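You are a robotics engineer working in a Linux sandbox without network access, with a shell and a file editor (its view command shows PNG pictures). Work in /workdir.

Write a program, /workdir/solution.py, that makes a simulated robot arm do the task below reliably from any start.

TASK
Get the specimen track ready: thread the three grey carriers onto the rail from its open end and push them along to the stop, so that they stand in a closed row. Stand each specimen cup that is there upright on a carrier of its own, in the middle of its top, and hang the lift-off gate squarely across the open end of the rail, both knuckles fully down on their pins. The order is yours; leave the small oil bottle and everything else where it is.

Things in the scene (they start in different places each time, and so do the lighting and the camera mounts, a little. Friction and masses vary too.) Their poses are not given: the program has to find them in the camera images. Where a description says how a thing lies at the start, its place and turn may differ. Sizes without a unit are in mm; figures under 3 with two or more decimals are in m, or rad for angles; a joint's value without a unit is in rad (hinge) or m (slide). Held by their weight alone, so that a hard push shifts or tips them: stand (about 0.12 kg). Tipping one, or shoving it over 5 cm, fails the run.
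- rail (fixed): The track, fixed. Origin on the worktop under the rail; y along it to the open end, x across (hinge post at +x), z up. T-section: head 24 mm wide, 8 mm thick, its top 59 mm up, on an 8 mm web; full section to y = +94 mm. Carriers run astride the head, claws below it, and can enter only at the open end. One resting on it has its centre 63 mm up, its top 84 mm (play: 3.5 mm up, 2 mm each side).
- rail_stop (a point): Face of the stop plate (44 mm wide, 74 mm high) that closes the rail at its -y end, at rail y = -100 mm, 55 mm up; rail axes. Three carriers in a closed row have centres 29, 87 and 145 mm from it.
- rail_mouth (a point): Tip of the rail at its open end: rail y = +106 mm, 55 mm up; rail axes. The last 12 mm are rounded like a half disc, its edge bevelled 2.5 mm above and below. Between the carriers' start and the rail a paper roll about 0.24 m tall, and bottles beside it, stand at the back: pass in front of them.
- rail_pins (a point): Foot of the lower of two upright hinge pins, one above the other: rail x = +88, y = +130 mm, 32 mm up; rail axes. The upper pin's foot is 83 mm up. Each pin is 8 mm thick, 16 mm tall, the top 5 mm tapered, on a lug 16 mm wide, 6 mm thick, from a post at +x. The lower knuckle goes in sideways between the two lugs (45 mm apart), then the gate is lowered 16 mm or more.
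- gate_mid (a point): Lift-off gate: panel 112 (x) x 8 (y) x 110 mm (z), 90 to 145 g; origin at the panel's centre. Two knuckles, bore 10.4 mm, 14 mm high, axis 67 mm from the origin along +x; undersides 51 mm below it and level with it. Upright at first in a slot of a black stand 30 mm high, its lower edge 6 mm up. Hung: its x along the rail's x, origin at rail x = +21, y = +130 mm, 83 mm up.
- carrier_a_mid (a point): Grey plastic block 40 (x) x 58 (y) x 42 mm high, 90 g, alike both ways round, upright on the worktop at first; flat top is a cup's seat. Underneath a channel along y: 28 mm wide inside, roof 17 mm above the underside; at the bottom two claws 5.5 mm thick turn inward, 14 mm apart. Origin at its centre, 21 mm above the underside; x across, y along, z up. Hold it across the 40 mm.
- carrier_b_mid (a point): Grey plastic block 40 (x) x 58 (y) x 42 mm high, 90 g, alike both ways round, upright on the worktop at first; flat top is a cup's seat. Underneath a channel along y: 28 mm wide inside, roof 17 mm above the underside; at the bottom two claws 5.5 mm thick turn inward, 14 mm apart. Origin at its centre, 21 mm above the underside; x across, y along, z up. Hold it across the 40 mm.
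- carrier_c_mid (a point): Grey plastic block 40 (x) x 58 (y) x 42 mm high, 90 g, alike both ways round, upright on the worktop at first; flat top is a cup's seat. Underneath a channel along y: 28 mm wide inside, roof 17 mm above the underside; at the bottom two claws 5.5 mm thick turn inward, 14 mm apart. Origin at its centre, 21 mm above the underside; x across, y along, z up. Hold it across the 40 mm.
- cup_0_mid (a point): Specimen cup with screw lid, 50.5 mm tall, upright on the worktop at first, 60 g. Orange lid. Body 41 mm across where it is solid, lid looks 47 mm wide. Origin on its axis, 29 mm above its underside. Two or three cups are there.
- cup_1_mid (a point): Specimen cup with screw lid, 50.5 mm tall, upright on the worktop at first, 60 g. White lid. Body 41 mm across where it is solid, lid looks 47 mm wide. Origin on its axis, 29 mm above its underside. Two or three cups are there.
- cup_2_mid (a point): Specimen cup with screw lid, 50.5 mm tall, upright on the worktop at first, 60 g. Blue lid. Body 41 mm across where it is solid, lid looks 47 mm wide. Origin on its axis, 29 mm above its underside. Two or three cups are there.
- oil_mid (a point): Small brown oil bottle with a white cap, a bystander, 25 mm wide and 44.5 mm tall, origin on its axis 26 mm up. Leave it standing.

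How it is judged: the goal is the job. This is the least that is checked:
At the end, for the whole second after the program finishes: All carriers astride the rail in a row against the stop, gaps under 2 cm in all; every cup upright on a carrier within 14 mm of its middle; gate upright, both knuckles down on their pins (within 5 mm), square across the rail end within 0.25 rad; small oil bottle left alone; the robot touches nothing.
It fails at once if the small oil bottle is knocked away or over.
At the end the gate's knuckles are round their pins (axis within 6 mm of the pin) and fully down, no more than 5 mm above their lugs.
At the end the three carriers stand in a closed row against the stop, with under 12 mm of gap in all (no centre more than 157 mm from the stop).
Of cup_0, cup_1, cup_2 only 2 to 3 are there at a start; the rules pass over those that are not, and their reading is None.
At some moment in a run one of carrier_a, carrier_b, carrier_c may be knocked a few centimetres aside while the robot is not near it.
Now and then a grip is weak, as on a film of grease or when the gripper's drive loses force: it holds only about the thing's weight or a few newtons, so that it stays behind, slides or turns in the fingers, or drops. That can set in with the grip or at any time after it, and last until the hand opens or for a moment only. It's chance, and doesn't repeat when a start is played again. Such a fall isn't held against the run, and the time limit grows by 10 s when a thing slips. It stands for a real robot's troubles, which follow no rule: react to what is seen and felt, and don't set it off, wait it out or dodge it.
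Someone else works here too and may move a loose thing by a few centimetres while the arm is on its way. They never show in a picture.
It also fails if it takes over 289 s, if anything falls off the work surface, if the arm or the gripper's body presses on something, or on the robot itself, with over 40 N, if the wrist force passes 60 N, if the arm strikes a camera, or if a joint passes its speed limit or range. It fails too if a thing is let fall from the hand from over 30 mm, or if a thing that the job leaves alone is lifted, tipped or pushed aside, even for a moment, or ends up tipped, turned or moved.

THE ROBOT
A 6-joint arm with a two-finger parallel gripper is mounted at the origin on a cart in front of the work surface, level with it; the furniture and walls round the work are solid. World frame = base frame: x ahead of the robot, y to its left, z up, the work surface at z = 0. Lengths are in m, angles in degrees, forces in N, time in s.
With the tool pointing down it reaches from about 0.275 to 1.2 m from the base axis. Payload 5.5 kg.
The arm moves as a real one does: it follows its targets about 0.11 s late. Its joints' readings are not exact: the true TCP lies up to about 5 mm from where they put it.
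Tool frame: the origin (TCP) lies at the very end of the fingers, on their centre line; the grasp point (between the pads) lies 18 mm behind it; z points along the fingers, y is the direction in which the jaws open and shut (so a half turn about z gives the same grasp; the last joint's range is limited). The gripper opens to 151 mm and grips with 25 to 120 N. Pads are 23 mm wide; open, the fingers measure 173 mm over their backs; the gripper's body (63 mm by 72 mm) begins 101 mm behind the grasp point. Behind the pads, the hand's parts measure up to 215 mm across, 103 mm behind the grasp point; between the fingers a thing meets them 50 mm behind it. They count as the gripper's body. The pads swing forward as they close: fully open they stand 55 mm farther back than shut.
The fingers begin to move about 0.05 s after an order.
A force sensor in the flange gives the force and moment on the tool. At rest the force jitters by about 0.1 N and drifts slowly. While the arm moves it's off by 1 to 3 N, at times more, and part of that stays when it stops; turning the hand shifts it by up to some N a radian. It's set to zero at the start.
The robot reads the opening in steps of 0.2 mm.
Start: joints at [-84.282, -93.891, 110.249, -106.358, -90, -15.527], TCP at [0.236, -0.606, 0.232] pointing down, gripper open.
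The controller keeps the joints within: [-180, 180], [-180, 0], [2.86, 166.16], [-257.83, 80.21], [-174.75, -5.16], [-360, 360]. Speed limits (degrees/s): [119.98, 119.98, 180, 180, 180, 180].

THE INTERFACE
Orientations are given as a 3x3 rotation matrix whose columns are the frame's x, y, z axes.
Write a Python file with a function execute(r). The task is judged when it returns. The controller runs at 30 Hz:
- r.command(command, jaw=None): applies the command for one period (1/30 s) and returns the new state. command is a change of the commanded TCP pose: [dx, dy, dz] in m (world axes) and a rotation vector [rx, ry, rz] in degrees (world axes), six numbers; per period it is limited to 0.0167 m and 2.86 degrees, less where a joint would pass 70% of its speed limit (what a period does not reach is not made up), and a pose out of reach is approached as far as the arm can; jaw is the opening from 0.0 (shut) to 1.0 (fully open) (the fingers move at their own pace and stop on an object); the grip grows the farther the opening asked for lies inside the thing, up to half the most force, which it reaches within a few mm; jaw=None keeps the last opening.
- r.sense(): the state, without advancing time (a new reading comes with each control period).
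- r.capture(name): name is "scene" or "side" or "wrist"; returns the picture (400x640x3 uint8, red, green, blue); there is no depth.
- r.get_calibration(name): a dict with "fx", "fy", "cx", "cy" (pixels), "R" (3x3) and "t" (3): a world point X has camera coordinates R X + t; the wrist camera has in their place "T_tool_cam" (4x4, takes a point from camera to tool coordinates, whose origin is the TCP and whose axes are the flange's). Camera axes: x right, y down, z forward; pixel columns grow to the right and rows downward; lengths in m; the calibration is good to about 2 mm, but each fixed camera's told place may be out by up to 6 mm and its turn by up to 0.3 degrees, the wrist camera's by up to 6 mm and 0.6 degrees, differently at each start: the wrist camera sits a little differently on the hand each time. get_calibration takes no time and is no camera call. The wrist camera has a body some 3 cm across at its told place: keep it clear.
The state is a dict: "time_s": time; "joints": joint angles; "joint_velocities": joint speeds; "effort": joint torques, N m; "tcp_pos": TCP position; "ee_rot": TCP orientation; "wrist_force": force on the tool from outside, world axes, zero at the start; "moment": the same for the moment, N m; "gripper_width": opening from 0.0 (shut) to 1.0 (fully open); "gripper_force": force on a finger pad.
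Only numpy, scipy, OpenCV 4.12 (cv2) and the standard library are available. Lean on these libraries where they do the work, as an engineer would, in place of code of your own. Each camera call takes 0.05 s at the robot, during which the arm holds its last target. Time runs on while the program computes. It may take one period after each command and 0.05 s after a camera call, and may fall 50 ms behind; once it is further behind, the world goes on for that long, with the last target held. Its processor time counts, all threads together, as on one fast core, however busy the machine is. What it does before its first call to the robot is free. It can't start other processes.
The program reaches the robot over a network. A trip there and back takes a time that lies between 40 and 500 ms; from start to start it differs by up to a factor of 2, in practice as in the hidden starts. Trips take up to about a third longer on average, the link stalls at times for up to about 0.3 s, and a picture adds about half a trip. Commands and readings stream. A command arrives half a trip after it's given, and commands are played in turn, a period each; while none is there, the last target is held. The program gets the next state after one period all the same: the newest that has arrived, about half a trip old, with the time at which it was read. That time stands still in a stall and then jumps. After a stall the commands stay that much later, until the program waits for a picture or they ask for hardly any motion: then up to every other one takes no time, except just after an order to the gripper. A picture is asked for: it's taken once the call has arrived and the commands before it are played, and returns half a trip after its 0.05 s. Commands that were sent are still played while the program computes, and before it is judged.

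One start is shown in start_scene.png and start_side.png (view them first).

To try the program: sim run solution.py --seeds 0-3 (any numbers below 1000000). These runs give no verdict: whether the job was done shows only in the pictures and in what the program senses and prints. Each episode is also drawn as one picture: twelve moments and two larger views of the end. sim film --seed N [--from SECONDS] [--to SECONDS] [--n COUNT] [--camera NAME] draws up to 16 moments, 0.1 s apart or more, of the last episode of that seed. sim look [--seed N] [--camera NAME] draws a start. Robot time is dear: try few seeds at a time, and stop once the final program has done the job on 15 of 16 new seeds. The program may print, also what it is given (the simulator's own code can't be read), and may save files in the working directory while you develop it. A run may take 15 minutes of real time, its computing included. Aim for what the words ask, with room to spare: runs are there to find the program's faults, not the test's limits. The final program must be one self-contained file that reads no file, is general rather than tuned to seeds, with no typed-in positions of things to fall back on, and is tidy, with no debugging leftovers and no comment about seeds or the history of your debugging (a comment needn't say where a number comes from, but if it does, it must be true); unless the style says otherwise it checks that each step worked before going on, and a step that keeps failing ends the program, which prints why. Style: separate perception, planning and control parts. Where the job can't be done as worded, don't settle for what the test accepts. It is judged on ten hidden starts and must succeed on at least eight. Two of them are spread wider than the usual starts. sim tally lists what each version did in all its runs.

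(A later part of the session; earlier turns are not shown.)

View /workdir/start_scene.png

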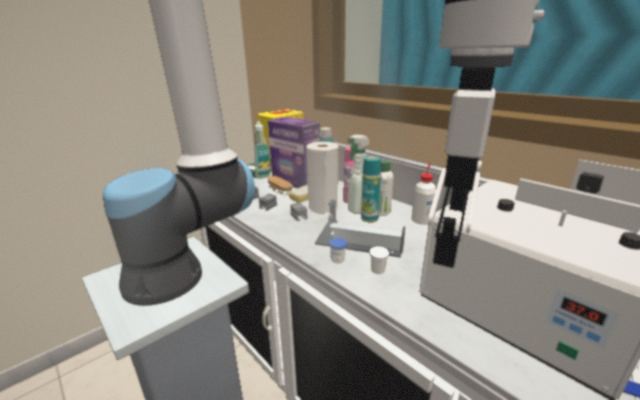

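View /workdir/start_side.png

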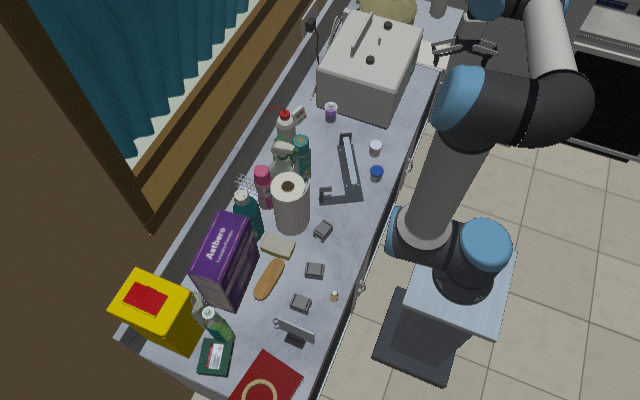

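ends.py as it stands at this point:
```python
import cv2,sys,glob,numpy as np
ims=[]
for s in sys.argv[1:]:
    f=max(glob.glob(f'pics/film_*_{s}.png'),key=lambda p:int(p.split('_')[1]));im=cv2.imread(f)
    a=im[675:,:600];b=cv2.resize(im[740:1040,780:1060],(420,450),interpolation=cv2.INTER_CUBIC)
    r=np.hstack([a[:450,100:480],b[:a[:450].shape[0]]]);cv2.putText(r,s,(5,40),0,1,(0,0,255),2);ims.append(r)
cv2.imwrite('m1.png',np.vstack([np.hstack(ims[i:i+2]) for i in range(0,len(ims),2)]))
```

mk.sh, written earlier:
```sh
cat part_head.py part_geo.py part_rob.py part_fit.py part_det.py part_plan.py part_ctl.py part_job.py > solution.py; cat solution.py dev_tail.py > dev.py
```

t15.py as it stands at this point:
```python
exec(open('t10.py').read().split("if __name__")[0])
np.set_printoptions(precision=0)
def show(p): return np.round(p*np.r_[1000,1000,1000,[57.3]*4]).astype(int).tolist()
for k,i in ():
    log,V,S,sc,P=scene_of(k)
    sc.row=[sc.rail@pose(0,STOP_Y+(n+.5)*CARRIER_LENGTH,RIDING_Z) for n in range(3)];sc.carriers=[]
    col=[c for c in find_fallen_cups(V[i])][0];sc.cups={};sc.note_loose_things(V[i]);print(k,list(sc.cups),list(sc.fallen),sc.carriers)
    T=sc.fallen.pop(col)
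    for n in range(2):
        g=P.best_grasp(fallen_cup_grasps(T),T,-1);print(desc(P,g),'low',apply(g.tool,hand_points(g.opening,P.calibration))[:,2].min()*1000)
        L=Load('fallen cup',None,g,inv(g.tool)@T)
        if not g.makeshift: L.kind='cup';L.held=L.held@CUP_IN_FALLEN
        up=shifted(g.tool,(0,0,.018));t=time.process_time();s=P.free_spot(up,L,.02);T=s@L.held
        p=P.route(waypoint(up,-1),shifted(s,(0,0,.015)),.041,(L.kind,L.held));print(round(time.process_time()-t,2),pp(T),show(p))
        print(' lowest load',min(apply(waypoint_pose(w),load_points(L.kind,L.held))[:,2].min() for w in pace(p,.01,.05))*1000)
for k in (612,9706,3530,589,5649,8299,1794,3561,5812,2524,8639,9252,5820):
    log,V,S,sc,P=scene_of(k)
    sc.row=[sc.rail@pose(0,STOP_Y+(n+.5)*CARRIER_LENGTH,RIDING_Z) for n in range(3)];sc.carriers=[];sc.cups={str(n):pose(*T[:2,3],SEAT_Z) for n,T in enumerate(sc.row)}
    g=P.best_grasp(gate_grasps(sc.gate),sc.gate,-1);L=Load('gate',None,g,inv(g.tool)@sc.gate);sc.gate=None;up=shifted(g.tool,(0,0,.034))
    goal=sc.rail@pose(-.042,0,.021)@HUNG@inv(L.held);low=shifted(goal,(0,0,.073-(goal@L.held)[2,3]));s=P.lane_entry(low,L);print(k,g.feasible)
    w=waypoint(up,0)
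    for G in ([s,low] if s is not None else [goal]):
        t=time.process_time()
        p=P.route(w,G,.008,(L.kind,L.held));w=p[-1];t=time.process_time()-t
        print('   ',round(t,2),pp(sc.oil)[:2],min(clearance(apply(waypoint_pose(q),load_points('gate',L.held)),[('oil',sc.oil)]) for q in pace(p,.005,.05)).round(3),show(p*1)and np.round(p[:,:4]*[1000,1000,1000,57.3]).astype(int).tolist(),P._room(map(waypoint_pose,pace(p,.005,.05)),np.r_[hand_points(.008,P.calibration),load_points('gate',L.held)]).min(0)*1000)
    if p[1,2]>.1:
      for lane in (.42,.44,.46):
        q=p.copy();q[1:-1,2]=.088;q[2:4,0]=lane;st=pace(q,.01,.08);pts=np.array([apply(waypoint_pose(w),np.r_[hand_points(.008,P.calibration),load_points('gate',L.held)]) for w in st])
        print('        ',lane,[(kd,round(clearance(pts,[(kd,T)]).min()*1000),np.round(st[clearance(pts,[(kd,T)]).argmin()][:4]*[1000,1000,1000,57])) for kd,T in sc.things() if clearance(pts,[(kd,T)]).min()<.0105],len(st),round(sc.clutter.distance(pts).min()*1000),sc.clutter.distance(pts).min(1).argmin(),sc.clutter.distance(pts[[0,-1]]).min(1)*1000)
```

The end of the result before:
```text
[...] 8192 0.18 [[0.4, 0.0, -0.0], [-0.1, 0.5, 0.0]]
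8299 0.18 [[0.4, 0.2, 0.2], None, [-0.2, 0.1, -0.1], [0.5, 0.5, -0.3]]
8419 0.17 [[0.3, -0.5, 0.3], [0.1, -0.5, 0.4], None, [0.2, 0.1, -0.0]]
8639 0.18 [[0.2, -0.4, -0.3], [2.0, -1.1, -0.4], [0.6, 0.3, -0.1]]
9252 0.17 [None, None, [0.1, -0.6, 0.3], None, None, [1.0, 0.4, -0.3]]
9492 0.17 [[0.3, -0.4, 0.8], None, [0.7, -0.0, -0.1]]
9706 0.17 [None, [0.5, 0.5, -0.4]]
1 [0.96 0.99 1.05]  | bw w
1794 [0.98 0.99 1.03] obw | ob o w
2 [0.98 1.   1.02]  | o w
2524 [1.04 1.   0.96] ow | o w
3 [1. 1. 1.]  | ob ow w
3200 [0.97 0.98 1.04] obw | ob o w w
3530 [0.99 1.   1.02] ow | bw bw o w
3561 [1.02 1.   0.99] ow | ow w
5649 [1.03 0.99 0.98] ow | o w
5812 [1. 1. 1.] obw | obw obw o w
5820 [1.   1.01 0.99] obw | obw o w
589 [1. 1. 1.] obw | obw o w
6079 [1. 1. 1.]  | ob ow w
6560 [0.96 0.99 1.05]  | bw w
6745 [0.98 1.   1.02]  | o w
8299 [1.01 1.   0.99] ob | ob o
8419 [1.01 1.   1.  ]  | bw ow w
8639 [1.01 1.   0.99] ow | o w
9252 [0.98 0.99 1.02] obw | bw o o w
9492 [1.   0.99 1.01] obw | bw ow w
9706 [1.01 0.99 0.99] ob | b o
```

```bash
cd /workdir && sed -i 's/^for k in (612,9706.*/for k in (6262,9131,5471,8911,9401,2118,5593,4661,8312,6787,5424,2482,5287,7243,3083,2623,6444,6479):/' t15.py && python3 - <<'E'
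s=open('/workdir/t15.py').read();s=s[:s.index('    if p[1,2]>.1:')]
s=s.replace("    sc.row=[sc.rail@pose(0,STOP_Y+(n+.5)*CARRIER_LENGTH,RIDING_Z) for n in range(3)];sc.carriers=[];sc.cups={str","    print('carriers',[desc(P,P.best_grasp(carrier_grasps(c),c,-1))[3:] for c in sc.carriers],'cups',[desc(P,P.best_grasp(cup_grasps(c),c,-1))[4:] for c in sc.cups.values()])\n    sc.row=[sc.rail@pose(0,STOP_Y+(n+.5)*CARRIER_LENGTH,RIDING_Z) for n in range(3)];sc.carriers=[];sc.cups={str")
open('/workdir/t15.py','w').write(s)
E
python3 t15.py | cut -c1-200
```

```text
carriers [(False, True, 21, 25), (False, True, 50, 87), (False, True, 16, 40)] cups [(True, 53, 110), (True, 41, 19), (True, 12, 12)]
6262 True
    0.03 [351.  90.] 0.063 [[429, 351, 98, -6], [429, 351, 98, -6], [380, 330, 98, -22], [380, 264, 98, -69], [360, 242, 98, -85], [360, 242, 76, -85]] [10. 33.]
    0.03 [351.  90.] 0.039 [[360, 242, 76, -85], [360, 242, 76, -85], [420, 178, 76, -85], [420, 31, 76, -85], [448, -180, 76, 26], [448, -180, 76, 26]] [ 9. 36.]
carriers [(False, True, 12, 92), (True, True, 25, 12), (True, True, 24, 48)] cups [(True, 39, 64), (True, 18, 35), (True, 24, 44)]
9131 True
    0.03 [455. 221.] 0.05 [[430, 400, 98, 2], [430, 400, 98, 2], [360, 378, 98, -15], [360, 312, 98, -68], [360, 290, 98, -85], [360, 290, 76, -85]] [10. 13.]
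    0.03 [455. 221.] 0.066 [[360, 290, 76, -85], [360, 290, 76, -85], [360, 224, 76, -85], [360, 72, 76, -85], [442, -146, 76, 33], [442, -146, 76, 33]] [ 9. 45.]
carriers [(False, True, 34, 13), (False, True, 41, 29), (False, True, 70, 28)] cups [(True, 14, 83), (True, 14, 59), (True, 16, 57)]
5471 True
    0.03 [352. 114.] 0.06 [[372, 334, 98, 15], [372, 334, 98, 15], [380, 318, 98, 0], [380, 279, 98, -35], [420, 224, 98, -85], [420, 224, 76, -85]] [10. 33.]
    0.1 [352. 114.] 0.032 [[420, 224, 76, -85], [420, 224, 76, -85], [440, 158, 76, -85], [378, -84, 76, -85], [378, -216, 76, 35], [378, -216, 76, 35]] [ 9. 48.]
carriers [(False, True, 26, 96), (False, True, 28, 59), (False, True, 21, 24)] cups [(True, 51, 50), (True, 39, 79), (True, 12, 35)]
8911 True
    0.03 [334.  93.] 0.106 [[449, 390, 98, -3], [449, 390, 98, -3], [400, 368, 98, -19], [400, 302, 98, -69], [380, 280, 98, -85], [380, 280, 76, -85]] [10. 24.]
    0.29 [334.  93.] 0.036 [[380, 280, 76, -85], [380, 280, 88, -85], [400, 213, 88, -85], [400, 58, 88, -85], [480, -165, 88, 27], [480, -165, 76, 27]] [ 9. 15.]
carriers [(False, True, 49, 59), (False, True, 34, 29), (False, True, 21, 69)] cups [(True, 20, 42), (True, 17, 34)]
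9401 True
    0.03 [340. 117.] 0.077 [[381, 404, 98, -11], [381, 404, 98, -11], [360, 385, 98, -22], [360, 339, 98, -48], [380, 274, 98, -85], [380, 274, 76, -85]] [10. 24.]
    0.03 [340. 117.] 0.036 [[380, 274, 76, -85], [380, 274, 76, -85], [420, 217, 76, -85], [417, 81, 76, -85], [417, -112, 76, 27], [417, -112, 76, 27]] [ 9. 25.]
carriers [(False, True, 49, 83), (False, True, 27, 18), (False, True, 34, 48)] cups [(True, 42, 137), (True, 12, 73), (True, 12, 66)]
2118 True
    0.03 [344. 160.] 0.051 [[451, 381, 98, -19], [451, 381, 98, -19], [420, 359, 98, -32], [420, 294, 98, -72], [400, 272, 98, -85], [400, 272, 76, -85]] [10. 31.]
    0.26 [344. 160.] 0.048 [[400, 272, 76, -85], [400, 272, 88, -85], [420, 208, 88, -85], [420, 58, 88, -85], [482, -155, 88, 26], [482, -155, 76, 26]] [ 9. 15.]
carriers [(False, True, 21, 21), (False, True, 12, 36), (False, True, 78, 80)] cups [(True, 32, 32), (True, 41, 55)]
5593 True
    0.03 [349. 124.] 0.114 [[381, 402, 98, 17], [381, 402, 98, 17], [440, 291, 98, -85], [440, 291, 76, -85]] [10. -3.]
    0.09 [349. 124.] 0.032 [[440, 291, 76, -85], [440, 291, 76, -85], [460, 228, 76, -85], [389, -5, 76, -85], [389, -131, 76, 28], [389, -131, 76, 28]] [ 9. 30.]
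carriers [(False, True, 11, 48), (True, True, 69, 37), (False, True, 15, 15)] cups [(True, 12, 51), (True, 12, 45), (True, 27, 126)]
4661 True
    0.03 [365. 235.] 0.055 [[436, 401, 98, -10], [436, 401, 98, -10], [420, 381, 98, -21], [420, 336, 98, -47], [440, 271, 98, -85], [440, 271, 76, -85]] [10. 17.]
    0.06 [365. 235.] 0.044 [[440, 271, 76, -85], [440, 271, 76, -85], [440, 209, 76, -85], [422, -20, 76, -85], [422, -145, 76, 33], [422, -145, 76, 33]] [ 9. 51.]
carriers [(False, True, 12, 66), (False, True, 41, 18), (False, True, 11, 26)] cups [(True, 12, 134), (True, 13, 45), (True, 23, 15)]
8312 True
    0.03 [386. 169.] 0.065 [[404, 388, 98, 20], [404, 388, 98, 20], [420, 371, 98, 5], [420, 333, 98, -32], [460, 277, 98, -85], [460, 277, 76, -85]] [10. 28.]
    0.25 [386. 169.] 0.023 [[460, 277, 76, -85], [460, 277, 88, -85], [460, 212, 88, -85], [407, -28, 88, -85], [407, -159, 88, 32], [407, -159, 76, 32]] [ 9. 32.]
carriers [(False, True, 33, 81), (False, True, 34, 21), (False, True, 93, 48)] cups [(True, 16, 60), (True, 42, 15)]
6787 True
    0.03 [352. 212.] 0.054 [[365, 416, 98, 10], [365, 416, 98, 10], [420, 305, 98, -85], [420, 305, 76, -85]] [10.  7.]
    0.26 [352. 212.] 0.039 [[420, 305, 76, -85], [420, 305, 88, -85], [440, 241, 88, -85], [396, 49, 88, -85], [396, -122, 88, 23], [396, -122, 76, 23]] [ 9. 51.]
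carriers [(False, True, 47, 48), (False, True, 44, 33), (False, True, 12, 64)] cups [(True, 39, 35), (True, 47, 63)]
5424 True
    0.03 [340. 219.] 0.082 [[370, 380, 98, -2], [370, 380, 98, -2], [440, 271, 98, -85], [440, 271, 76, -85]] [10. 30.]
    0.09 [340. 219.] 0.064 [[440, 271, 76, -85], [440, 271, 76, -85], [440, 206, 76, -85], [399, -32, 76, -85], [399, -162, 76, 33], [399, -162, 76, 33]] [ 9. 51.]
carriers [(False, True, 12, 57), (False, True, 30, 118), (False, True, 23, 15)] cups [(True, 22, 37), (True, 43, 29)]
2482 True
    0.03 [381. 127.] 0.072 [[384, 351, 98, 3], [384, 351, 98, 3], [460, 241, 98, -85], [460, 241, 76, -85]] [10. 30.]
    0.11 [381. 127.] 0.022 [[460, 241, 76, -85], [460, 241, 76, -85], [460, 172, 76, -85], [392, -80, 76, -85], [392, -217, 76, 34], [392, -217, 76, 34]] [ 9. 27.]
carriers [(False, True, 9, 54), (False, True, 22, 28), (False, True, 12, 31)] cups [(True, 13, 45), (True, 24, 51)]
5287 True
    0.03 [367. 201.] 0.056 [[450, 403, 98, -19], [450, 403, 98, -19], [420, 383, 98, -29], [420, 338, 98, -52], [440, 273, 98, -85], [440, 273, 76, -85]] [10. 16.]
    0.21 [367. 201.] 0.045 [[440, 273, 76, -85], [440, 273, 88, -85], [440, 211, 88, -85], [440, 66, 88, -85], [469, -140, 88, 30], [469, -140, 76, 30]] [ 9. 22.]
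carriers [(False, True, 84, 51), (False, True, 52, 108), (False, True, 25, 41)] cups [(True, 27, 146), (True, 65, 30), (True, 15, 84)]
7243 True
    0.03 [350. 104.] 0.103 [[439, 395, 98, -22], [439, 395, 98, -22], [420, 378, 98, -32], [420, 340, 98, -54], [400, 286, 98, -85], [400, 286, 76, -85]] [10. 15.]
    0.04 [350. 104.] 0.042 [[400, 286, 76, -85], [400, 286, 76, -85], [420, 217, 76, -85], [420, -35, 76, -85], [424, -172, 76, 38], [424, -172, 76, 38]] [ 9. 59.]
carriers [(False, True, 3, 82), (False, True, 79, 28), (False, True, 57, 22)] cups [(True, 12, 46), (True, 18, 39)]
3083 True
    0.03 [384. 136.] 0.044 [[456, 377, 98, 4], [456, 377, 98, 4], [400, 355, 98, -14], [400, 289, 98, -67], [400, 267, 98, -85], [400, 267, 76, -85]] [10. 33.]
    0.1 [384. 136.] 0.033 [[400, 267, 76, -85], [400, 267, 76, -85], [460, 200, 76, -85], [460, -48, 76, -85], [465, -183, 76, 37], [465, -183, 76, 37]] [ 9. 18.]
carriers [(False, True, 21, 35), (False, True, 12, 48), (False, True, 21, 65)] cups [(True, 59, 124), (True, 64, 18), (True, 45, 42)]
2623 True
    0.03 [349. 202.] 0.073 [[435, 388, 98, 6], [435, 388, 98, 6], [400, 369, 98, -7], [400, 323, 98, -39], [440, 258, 98, -85], [440, 258, 76, -85]] [10. 25.]
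    0.31 [349. 202.] 0.063 [[440, 258, 76, -85], [440, 258, 88, -85], [440, 195, 88, -85], [440, -35, 88, -85], [448, -161, 88, 36], [448, -161, 76, 36]] [ 9. 29.]
carriers [(False, True, 36, 33), (False, True, 57, 123), (True, True, 34, 39)] cups [(True, 30, 45), (True, 34, 35)]
6444 True
    0.03 [346. 137.] 0.035 [[441, 360, 98, 20], [441, 360, 98, 20], [380, 338, 98, -1], [380, 272, 98, -64], [380, 250, 98, -85], [380, 250, 76, -85]] [10. 31.]
    0.05 [346. 137.] 0.033 [[380, 250, 76, -85], [380, 250, 76, -85], [420, 187, 76, -85], [420, -43, 76, -85], [436, -168, 76, 40], [436, -168, 76, 40]] [ 9. 46.]
carriers [(False, True, 21, 24), (False, True, 60, 15), (False, True, 23, 122)] cups [(True, 15, 107), (True, 36, 15)]
6479 True
    0.03 [410.  82.] 0.14 [[399, 414, 98, 4], [399, 414, 98, 4], [460, 304, 98, -85], [460, 304, 76, -85]] [10.  6.]
    0.04 [410.  82.] 0.021 [[460, 304, 76, -85], [460, 304, 76, -85], [360, 238, 76, -85], [360, 86, 76, -85], [439, -133, 76, 25], [439, -133, 76, 25]] [ 9. 36.]
```

```bash
cd /workdir && sh mk.sh && awk 'length>120{print FILENAME": "FNR": "$0}' solution.py; grep -n -i "seed\|debug\|open(\|pickle\|TODO" solution.py; python3 - <<'E'
import ast,re
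s=open('/workdir/solution.py').read();t=ast.parse(s);names=set()
for n in ast.walk(t):
    if isinstance(n,(ast.FunctionDef,ast.ClassDef)): names.add(n.name)
    if isinstance(n,ast.Name) and isinstance(n.ctx,ast.Store): names.add(n.id)
    if isinstance(n,ast.Attribute) and isinstance(n.ctx,ast.Store): names.add(n.attr)
print([n for n in names if len(re.findall(r'\b'+n+r'\b',s))<2], len(s.splitlines()))
E
sed -n '/^# Perception: the things/,/^def bounds/p' solution.py | head -40; md5sum solution.py; sim run solution.py --seeds 140-145 2>&1 | cut -c1-220 | grep -v drawn | tee g1.txt; python3 ends.py 140 141 142 143 144 145
```

View /workdir/m1.png

```text
1564:    def move_into_the_open(self):
1611:            return self.move_into_the_open()
1711:        self.move_into_the_open()
['execute'] 1866
# Perception: the things of the job
# ======================================================================================
# Frames: the rail's and the gate's are those of the task; a carrier's, a cup's and the oil
# bottle's have their origin in the middle of the underside, and a fallen cup's x points to its lid.
# Edge models are in mm.

CARRIERS = 3
CARRIER_WIDTH, CARRIER_LENGTH, CARRIER_HEIGHT = 40 * MM, 58 * MM, 42 * MM
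CUP_WIDTH = 41 * MM
LID_TOP, CAP_TOP = 55.5 * MM, 50.3 * MM  # as they show in pictures, some 5 mm above the solid part
GATE_THICKNESS, GATE_IN_STAND, KNUCKLE_X = 8 * MM, 61 * MM, 67 * MM
STOP_Y, MOUTH_Y, RIDING_Z, RIDING_PLAY = -100 * MM, 106 * MM, 42 * MM, 3.5 * MM
SEAT_Z = RIDING_Z + CARRIER_HEIGHT
HUNG = pose(21 * MM, 130 * MM, 83 * MM)


def rail_base_edges(density):
    return [line((-30, 142), (-30, -102), 6, 1, 10 * density, 0), line((96, 145), (-27, 145), 6, 1, 6 * density, 0),
            line((33, 115), (86, 115), 6, 1, 3 * density, 0), line((30, -102), (30, 112), 6, 1, 8 * density, 0)]


def lying_rim(x, radius, outward):
    """The upper part of a circle round a fallen cup's axis."""
    angles = np.linspace(-50, 50, 9) * DEG
    circle = zip(radius * np.sin(angles), 20.5 + radius * np.cos(angles))
    return np.array([(x, y, z, outward, 0, z, 0) for y, z in circle])


RAIL_BASE = Shape(rail_base_edges(1))
RAIL = Shape(
    rail_base_edges(3)
    + [line((-29, -105), (-23, -105), 6, 1, 2, 0), line((23, -105), (29, -105), 6, 1, 2, 0)]
    + [line((-11.65, 90), (-11.65, -90), 58, -1, 20), line((11.65, -90), (11.65, 90), 58, -1, 20)]  # head
    + [arc((0, 94), 11.65, 56, -1, 8, span=180)]  # its tip
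    + [arc((x, y), 4, 9, -1, 8) for x in (-21, 21) for y in (-80, 80)]  # screws
    + [arc((88, 130), 1.8, z, -1, 8) for z in (48, 99)],  # pin tips
    boxes=[(-12.5, -100, 51, 12.5, 105, 57.5), (-22, -108, 6, 22, -100, 74), (79, 121, 77, 120, 139, 83),
           (79, 121, 26, 120, 139, 32), (108, 120, 6, 123, 140, 86)])

STRIPE_EDGES = [rectangle((-16.9, 16.9), (y - 1.5, y + 1.5), 42.5, 1, (8, 3)) for y in (-22, 22)]
17266863575fbe264175ecf74c65d8c9  solution.py
seed 140: ran (192.99 s, 7.25 s of it while the program computed)
  peaks (forces smoothed over 0.04 s; joint_speed as a share of its limit): {'wrist_N': 28.91, 'joint_speed': 0.58}; upsets: ['carrier_a was moved 17 mm at 16.8 s', 'carrier_b knocked at 22.1 s']
  printed:
      13.1 s  found 3 carriers and the cups: blue, white
      37.4 s  carrier 1 is on the rail, gaps 0.1 mm
      54.2 s  mount_carrier: the carrier slips as it is lifted
      77.6 s  carrier 2 is on the rail, gaps 0.5 mm
      95.5 s  put a carrier down in the open
     113.2 s  carrier 3 is on the rail, gaps 0.6 mm
     126.5 s  seat_cup: the cup slips as it is lifted
     144.3 s  the blue cup stands 0.6 mm from its carrier's middle
     159.1 s  the white cup stands 1.0 mm from its carrier's middle
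     191.6 s  the knuckles are 2.4 mm off their seats, the gate 0.2 deg askew
     191.6 s  the track is ready
seed 141: ran (180.21 s, 5.57 s of it while the program computed)
  peaks (forces smoothed over 0.04 s; joint_speed as a share of its limit): {'wrist_N': 15.46, 'joint_speed': 0.49}; upsets: ['carrier_a was moved 33 mm at 17.3 s', 'carrier_c knocked at 68.2 s']
  printed:
      13.2 s  found 3 carriers and the cups: blue, orange
      36.8 s  carrier 1 is on the rail, gaps -0.0 mm
      46.5 s  mount_carrier: the carrier slips as it is lifted
      67.2 s  carrier 2 is on the rail, gaps 0.3 mm
      77.6 s  mount_carrier: the carrier slips as it is lifted
      97.4 s  carrier 3 is on the rail, gaps 0.2 mm
     108.1 s  seat_cup: the cup slips as it is lifted
     126.4 s  the blue cup stands 1.1 mm from its carrier's middle
     146.0 s  the orange cup stands 2.3 mm from its carrier's middle
     178.8 s  the knuckles are 1.8 mm off their seats, the gate 0.2 deg askew
     178.8 s  the track is ready
seed 142: ran (201.61 s, 7.28 s of it while the program computed)
  peaks (forces smoothed over 0.04 s; joint_speed as a share of its limit): {'wrist_N': 16.01, 'joint_speed': 0.51}; upsets: ['carrier_a knocked at 55.4 s']
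  printed:
      12.7 s  found 3 carriers and the cups: blue, orange, white
      23.9 s  mount_carrier: the carrier slips as it is lifted
      45.2 s  carrier 1 is on the rail, gaps 0.2 mm
      54.5 s  mount_carrier: the carrier slips as it is lifted
      75.8 s  carrier 2 is on the rail, gaps 0.4 mm
      88.9 s  put a carrier down in the open
     107.9 s  carrier 3 is on the rail, gaps 0.3 mm
     123.0 s  the blue cup stands 0.9 mm from its carrier's middle
     136.1 s  seat_cup: the cup slips as it is lifted
     152.6 s  the orange cup stands 0.4 mm from its carrier's middle
     167.4 s  the white cup stands 0.4 mm from its carrier's middle
     200.3 s  the knuckles are 1.2 mm off their seats, the gate 0.2 deg askew
     200.3 s  the track is ready
seed 143: ran (201.13 s, 6.97 s of it while the program computed)
  peaks (forces smoothed over 0.04 s; joint_speed as a share of its limit): {'wrist_N': 18.92, 'joint_speed': 0.52}; upsets: ['carrier_a knocked at 26.6 s']
  printed:
      12.8 s  found 3 carriers and the cups: blue, orange, white
      27.6 s  mount_carrier: the carrier does not go onto the rail
      39.3 s  mount_carrier: the carrier is not where it was
      57.2 s  carrier 1 is on the rail, gaps 0.2 mm
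      73.3 s  carrier 2 is on the rail, gaps 0.3 mm
      82.5 s  mount_carrier: the carrier slips as it is lifted
     100.2 s  put a carrier down in the open
     117.0 s  carrier 3 is on the rail, gaps 0.5 mm
     133.0 s  the blue cup stands 2.6 mm from its carrier's middle
     152.5 s  the orange cup stands 0.9 mm from its carrier's middle
     168.3 s  the white cup stands 2.0 mm from its carrier's middle
     199.8 s  the knuckles are 1.1 mm off their seats, the gate 0.1 deg askew
     199.8 s  the track is ready
seed 144: ran (159.35 s, 5.34 s of it while the program computed)
  peaks (forces smoothed over 0.04 s; joint_speed as a share of its limit): {'wrist_N': 13.03, 'joint_speed': 0.58}; upsets: ['carrier_a was moved 30 mm at 12.0 s']
  printed:
      12.8 s  found 3 carriers and the cups: blue, orange
      33.2 s  carrier 1 is on the rail, gaps 0.2 mm
      53.2 s  carrier 2 is on the rail, gaps 0.4 mm
      73.0 s  carrier 3 is on the rail, gaps 0.4 mm
      82.5 s  seat_cup: the cup slips as it is lifted
     100.3 s  the blue cup stands 2.7 mm from its carrier's middle
     109.8 s  seat_cup: the cup slips as it is lifted
     126.4 s  the orange cup stands 0.7 mm from its carrier's middle
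     158.0 s  the knuckles are 1.1 mm off their seats, the gate 0.3 deg askew
     158.0 s  the track is ready
seed 145: ran (148.27 s, 4.79 s of it while the program computed)
  peaks (forces smoothed over 0.04 s; joint_speed as a share of its limit): {'wrist_N': 14.77, 'joint_speed': 0.62}; upsets: ['carrier_c knocked at 33.6 s']
  printed:
      13.0 s  found 3 carriers and the cups: blue, orange, white
      32.9 s  carrier 1 is on the rail, gaps 0.2 mm
      51.4 s  carrier 2 is on the rail, gaps 0.4 mm
      69.7 s  carrier 3 is on the rail, gaps 0.5 mm
      85.6 s  the blue cup stands 1.2 mm from its carrier's middle
     100.4 s  the orange cup stands 0.6 mm from its carrier's middle
     114.3 s  the white cup stands 0.8 mm from its carrier's middle
     146.9 s  the knuckles are 1.0 mm off their seats, the gate 0.1 deg askew
     146.9 s  the track is ready
6 run
```

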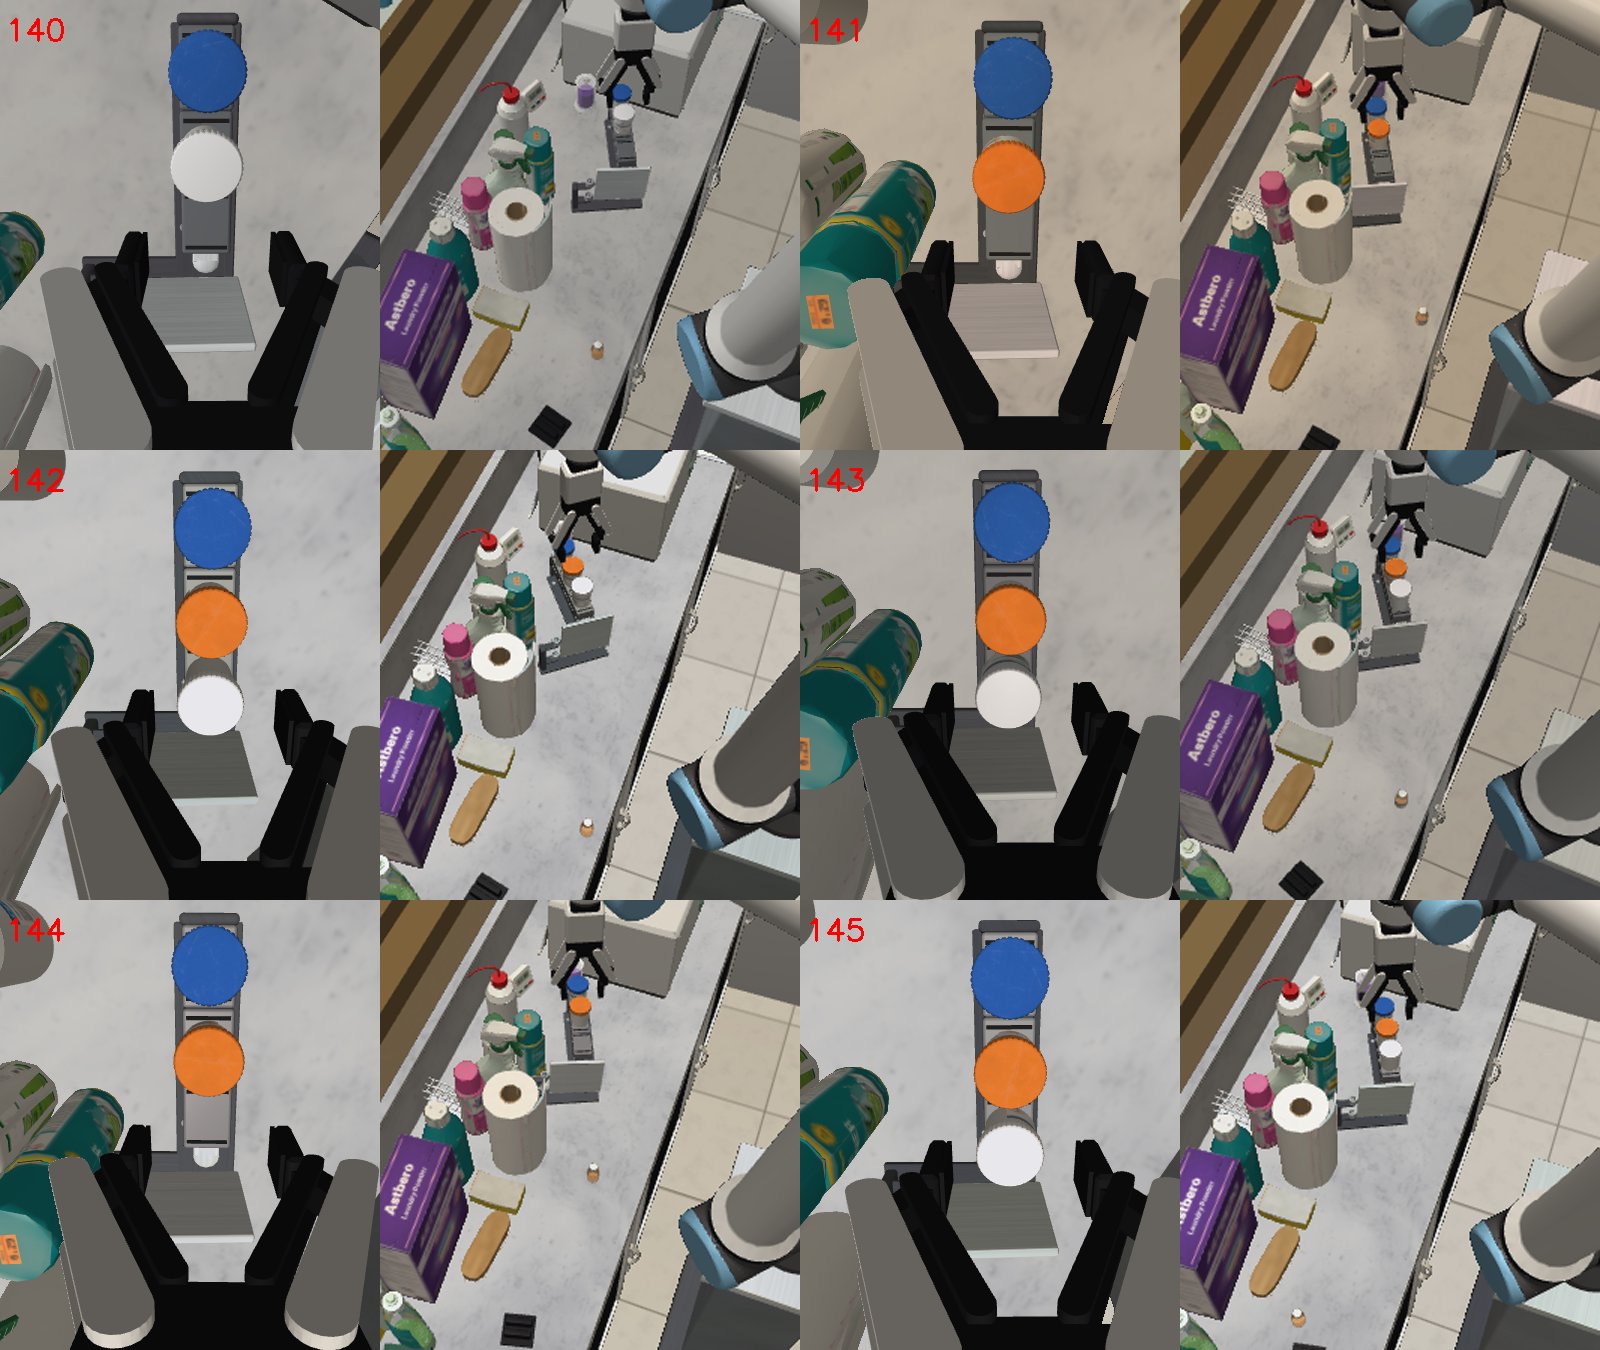

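```bash
cd /workdir && sim run solution.py --seeds 146-151 2>&1 | cut -c1-220 | grep -v drawn | tee g2.txt; python3 ends.py 146 147 148 149 150 151
```

View /workdir/m1.png

```text
seed 146: ran (155.34 s, 4.99 s of it while the program computed)
  peaks (forces smoothed over 0.04 s; joint_speed as a share of its limit): {'wrist_N': 21.88, 'joint_speed': 0.52}
  printed:
      12.8 s  found 3 carriers and the cups: blue, orange, white
      34.1 s  carrier 1 is on the rail, gaps 0.3 mm
      52.9 s  carrier 2 is on the rail, gaps 0.5 mm
      73.0 s  carrier 3 is on the rail, gaps 0.7 mm
      88.8 s  the blue cup stands 1.2 mm from its carrier's middle
     107.5 s  the orange cup stands 2.6 mm from its carrier's middle
     122.0 s  the white cup stands 0.7 mm from its carrier's middle
     154.0 s  the knuckles are 1.5 mm off their seats, the gate 0.0 deg askew
     154.0 s  the track is ready
seed 147: ran (185.05 s, 6.13 s of it while the program computed)
  peaks (forces smoothed over 0.04 s; joint_speed as a share of its limit): {'wrist_N': 21.64, 'joint_speed': 0.61}; upsets: ['carrier_a was moved 27 mm at 16.4 s', 'carrier_a knocked at 50.2 s']
  printed:
      12.9 s  found 3 carriers and the cups: blue, orange, white
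      34.5 s  carrier 1 is on the rail, gaps 0.2 mm
      53.8 s  carrier 2 is on the rail, gaps 0.4 mm
      57.1 s  mount_carrier: the carrier is not where it was
      68.8 s  mount_carrier: the carrier slips as it is lifted
      88.0 s  carrier 3 is on the rail, gaps 0.4 mm
     101.1 s  seat_cup: the cup slips as it is lifted
     118.7 s  the orange cup stands 0.6 mm from its carrier's middle
     134.9 s  the blue cup stands 1.4 mm from its carrier's middle
     151.4 s  the white cup stands 1.0 mm from its carrier's middle
     183.7 s  the knuckles are 1.0 mm off their seats, the gate 0.1 deg askew
     183.7 s  the track is ready
seed 148: ran (185.63 s, 6.04 s of it while the program computed)
  peaks (forces smoothed over 0.04 s; joint_speed as a share of its limit): {'wrist_N': 19.98, 'joint_speed': 0.53}; upsets: ['carrier_c knocked at 13.3 s']
  printed:
      13.3 s  found 3 carriers and the cups: blue, white
      25.7 s  mount_carrier: the carrier slips as it is lifted
      47.3 s  carrier 1 is on the rail, gaps 0.3 mm
      67.1 s  carrier 2 is on the rail, gaps 0.5 mm
      86.5 s  carrier 3 is on the rail, gaps 0.4 mm
     102.3 s  seat_cup: the cup slips as it is lifted
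     115.9 s  seat_cup: the cup slips as it is lifted
     135.0 s  the blue cup stands 0.8 mm from its carrier's middle
     150.5 s  the white cup stands 0.8 mm from its carrier's middle
     184.3 s  the knuckles are 1.0 mm off their seats, the gate 0.3 deg askew
     184.3 s  the track is ready
seed 149: ran (166.38 s, 5.73 s of it while the program computed)
  peaks (forces smoothed over 0.04 s; joint_speed as a share of its limit): {'wrist_N': 13.55, 'joint_speed': 0.61}; upsets: ['carrier_a was moved 23 mm at 16.7 s', 'carrier_a knocked at 43.1 s']
  printed:
      12.8 s  found 3 carriers and the cups: blue, orange, white
      35.5 s  carrier 1 is on the rail, gaps 0.2 mm
      53.5 s  carrier 2 is on the rail, gaps 0.4 mm
      72.2 s  carrier 3 is on the rail, gaps 0.3 mm
      87.2 s  the blue cup stands 1.1 mm from its carrier's middle
      98.2 s  seat_cup: the cup slips as it is lifted
     117.3 s  the orange cup stands 0.5 mm from its carrier's middle
     132.7 s  the white cup stands 0.6 mm from its carrier's middle
     165.0 s  the knuckles are 1.2 mm off their seats, the gate 0.1 deg askew
     165.0 s  the track is ready
seed 150: ran (137.2 s, 4.36 s of it while the program computed)
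  peaks (forces smoothed over 0.04 s; joint_speed as a share of its limit): {'wrist_N': 14.27, 'joint_speed': 0.55}
  printed:
      12.8 s  found 3 carriers and the cups: blue, white
      33.3 s  carrier 1 is on the rail, gaps 0.1 mm
      52.1 s  carrier 2 is on the rail, gaps 0.3 mm
      70.3 s  carrier 3 is on the rail, gaps 0.3 mm
      85.8 s  the blue cup stands 1.9 mm from its carrier's middle
     104.5 s  the white cup stands 0.9 mm from its carrier's middle
     135.8 s  the knuckles are 1.0 mm off their seats, the gate 0.3 deg askew
     135.8 s  the track is ready
seed 151: stopped at 58.69 s: the arm or the gripper's body pressed on something with over 40 N (gripper body on gate_c0) (58.69 s, 3.37 s of it while the program computed)
  peaks (forces smoothed over 0.04 s; joint_speed as a share of its limit): {'wrist_N': 44.4, 'joint_speed': 0.52}; upsets: ['carrier_a knocked at 23.3 s']
  printed:
      12.9 s  found 3 carriers and the cups: blue, orange, white
      33.7 s  carrier 1 is on the rail, gaps -0.1 mm
      53.4 s  carrier 2 is on the rail, gaps 0.0 mm
6 run
```

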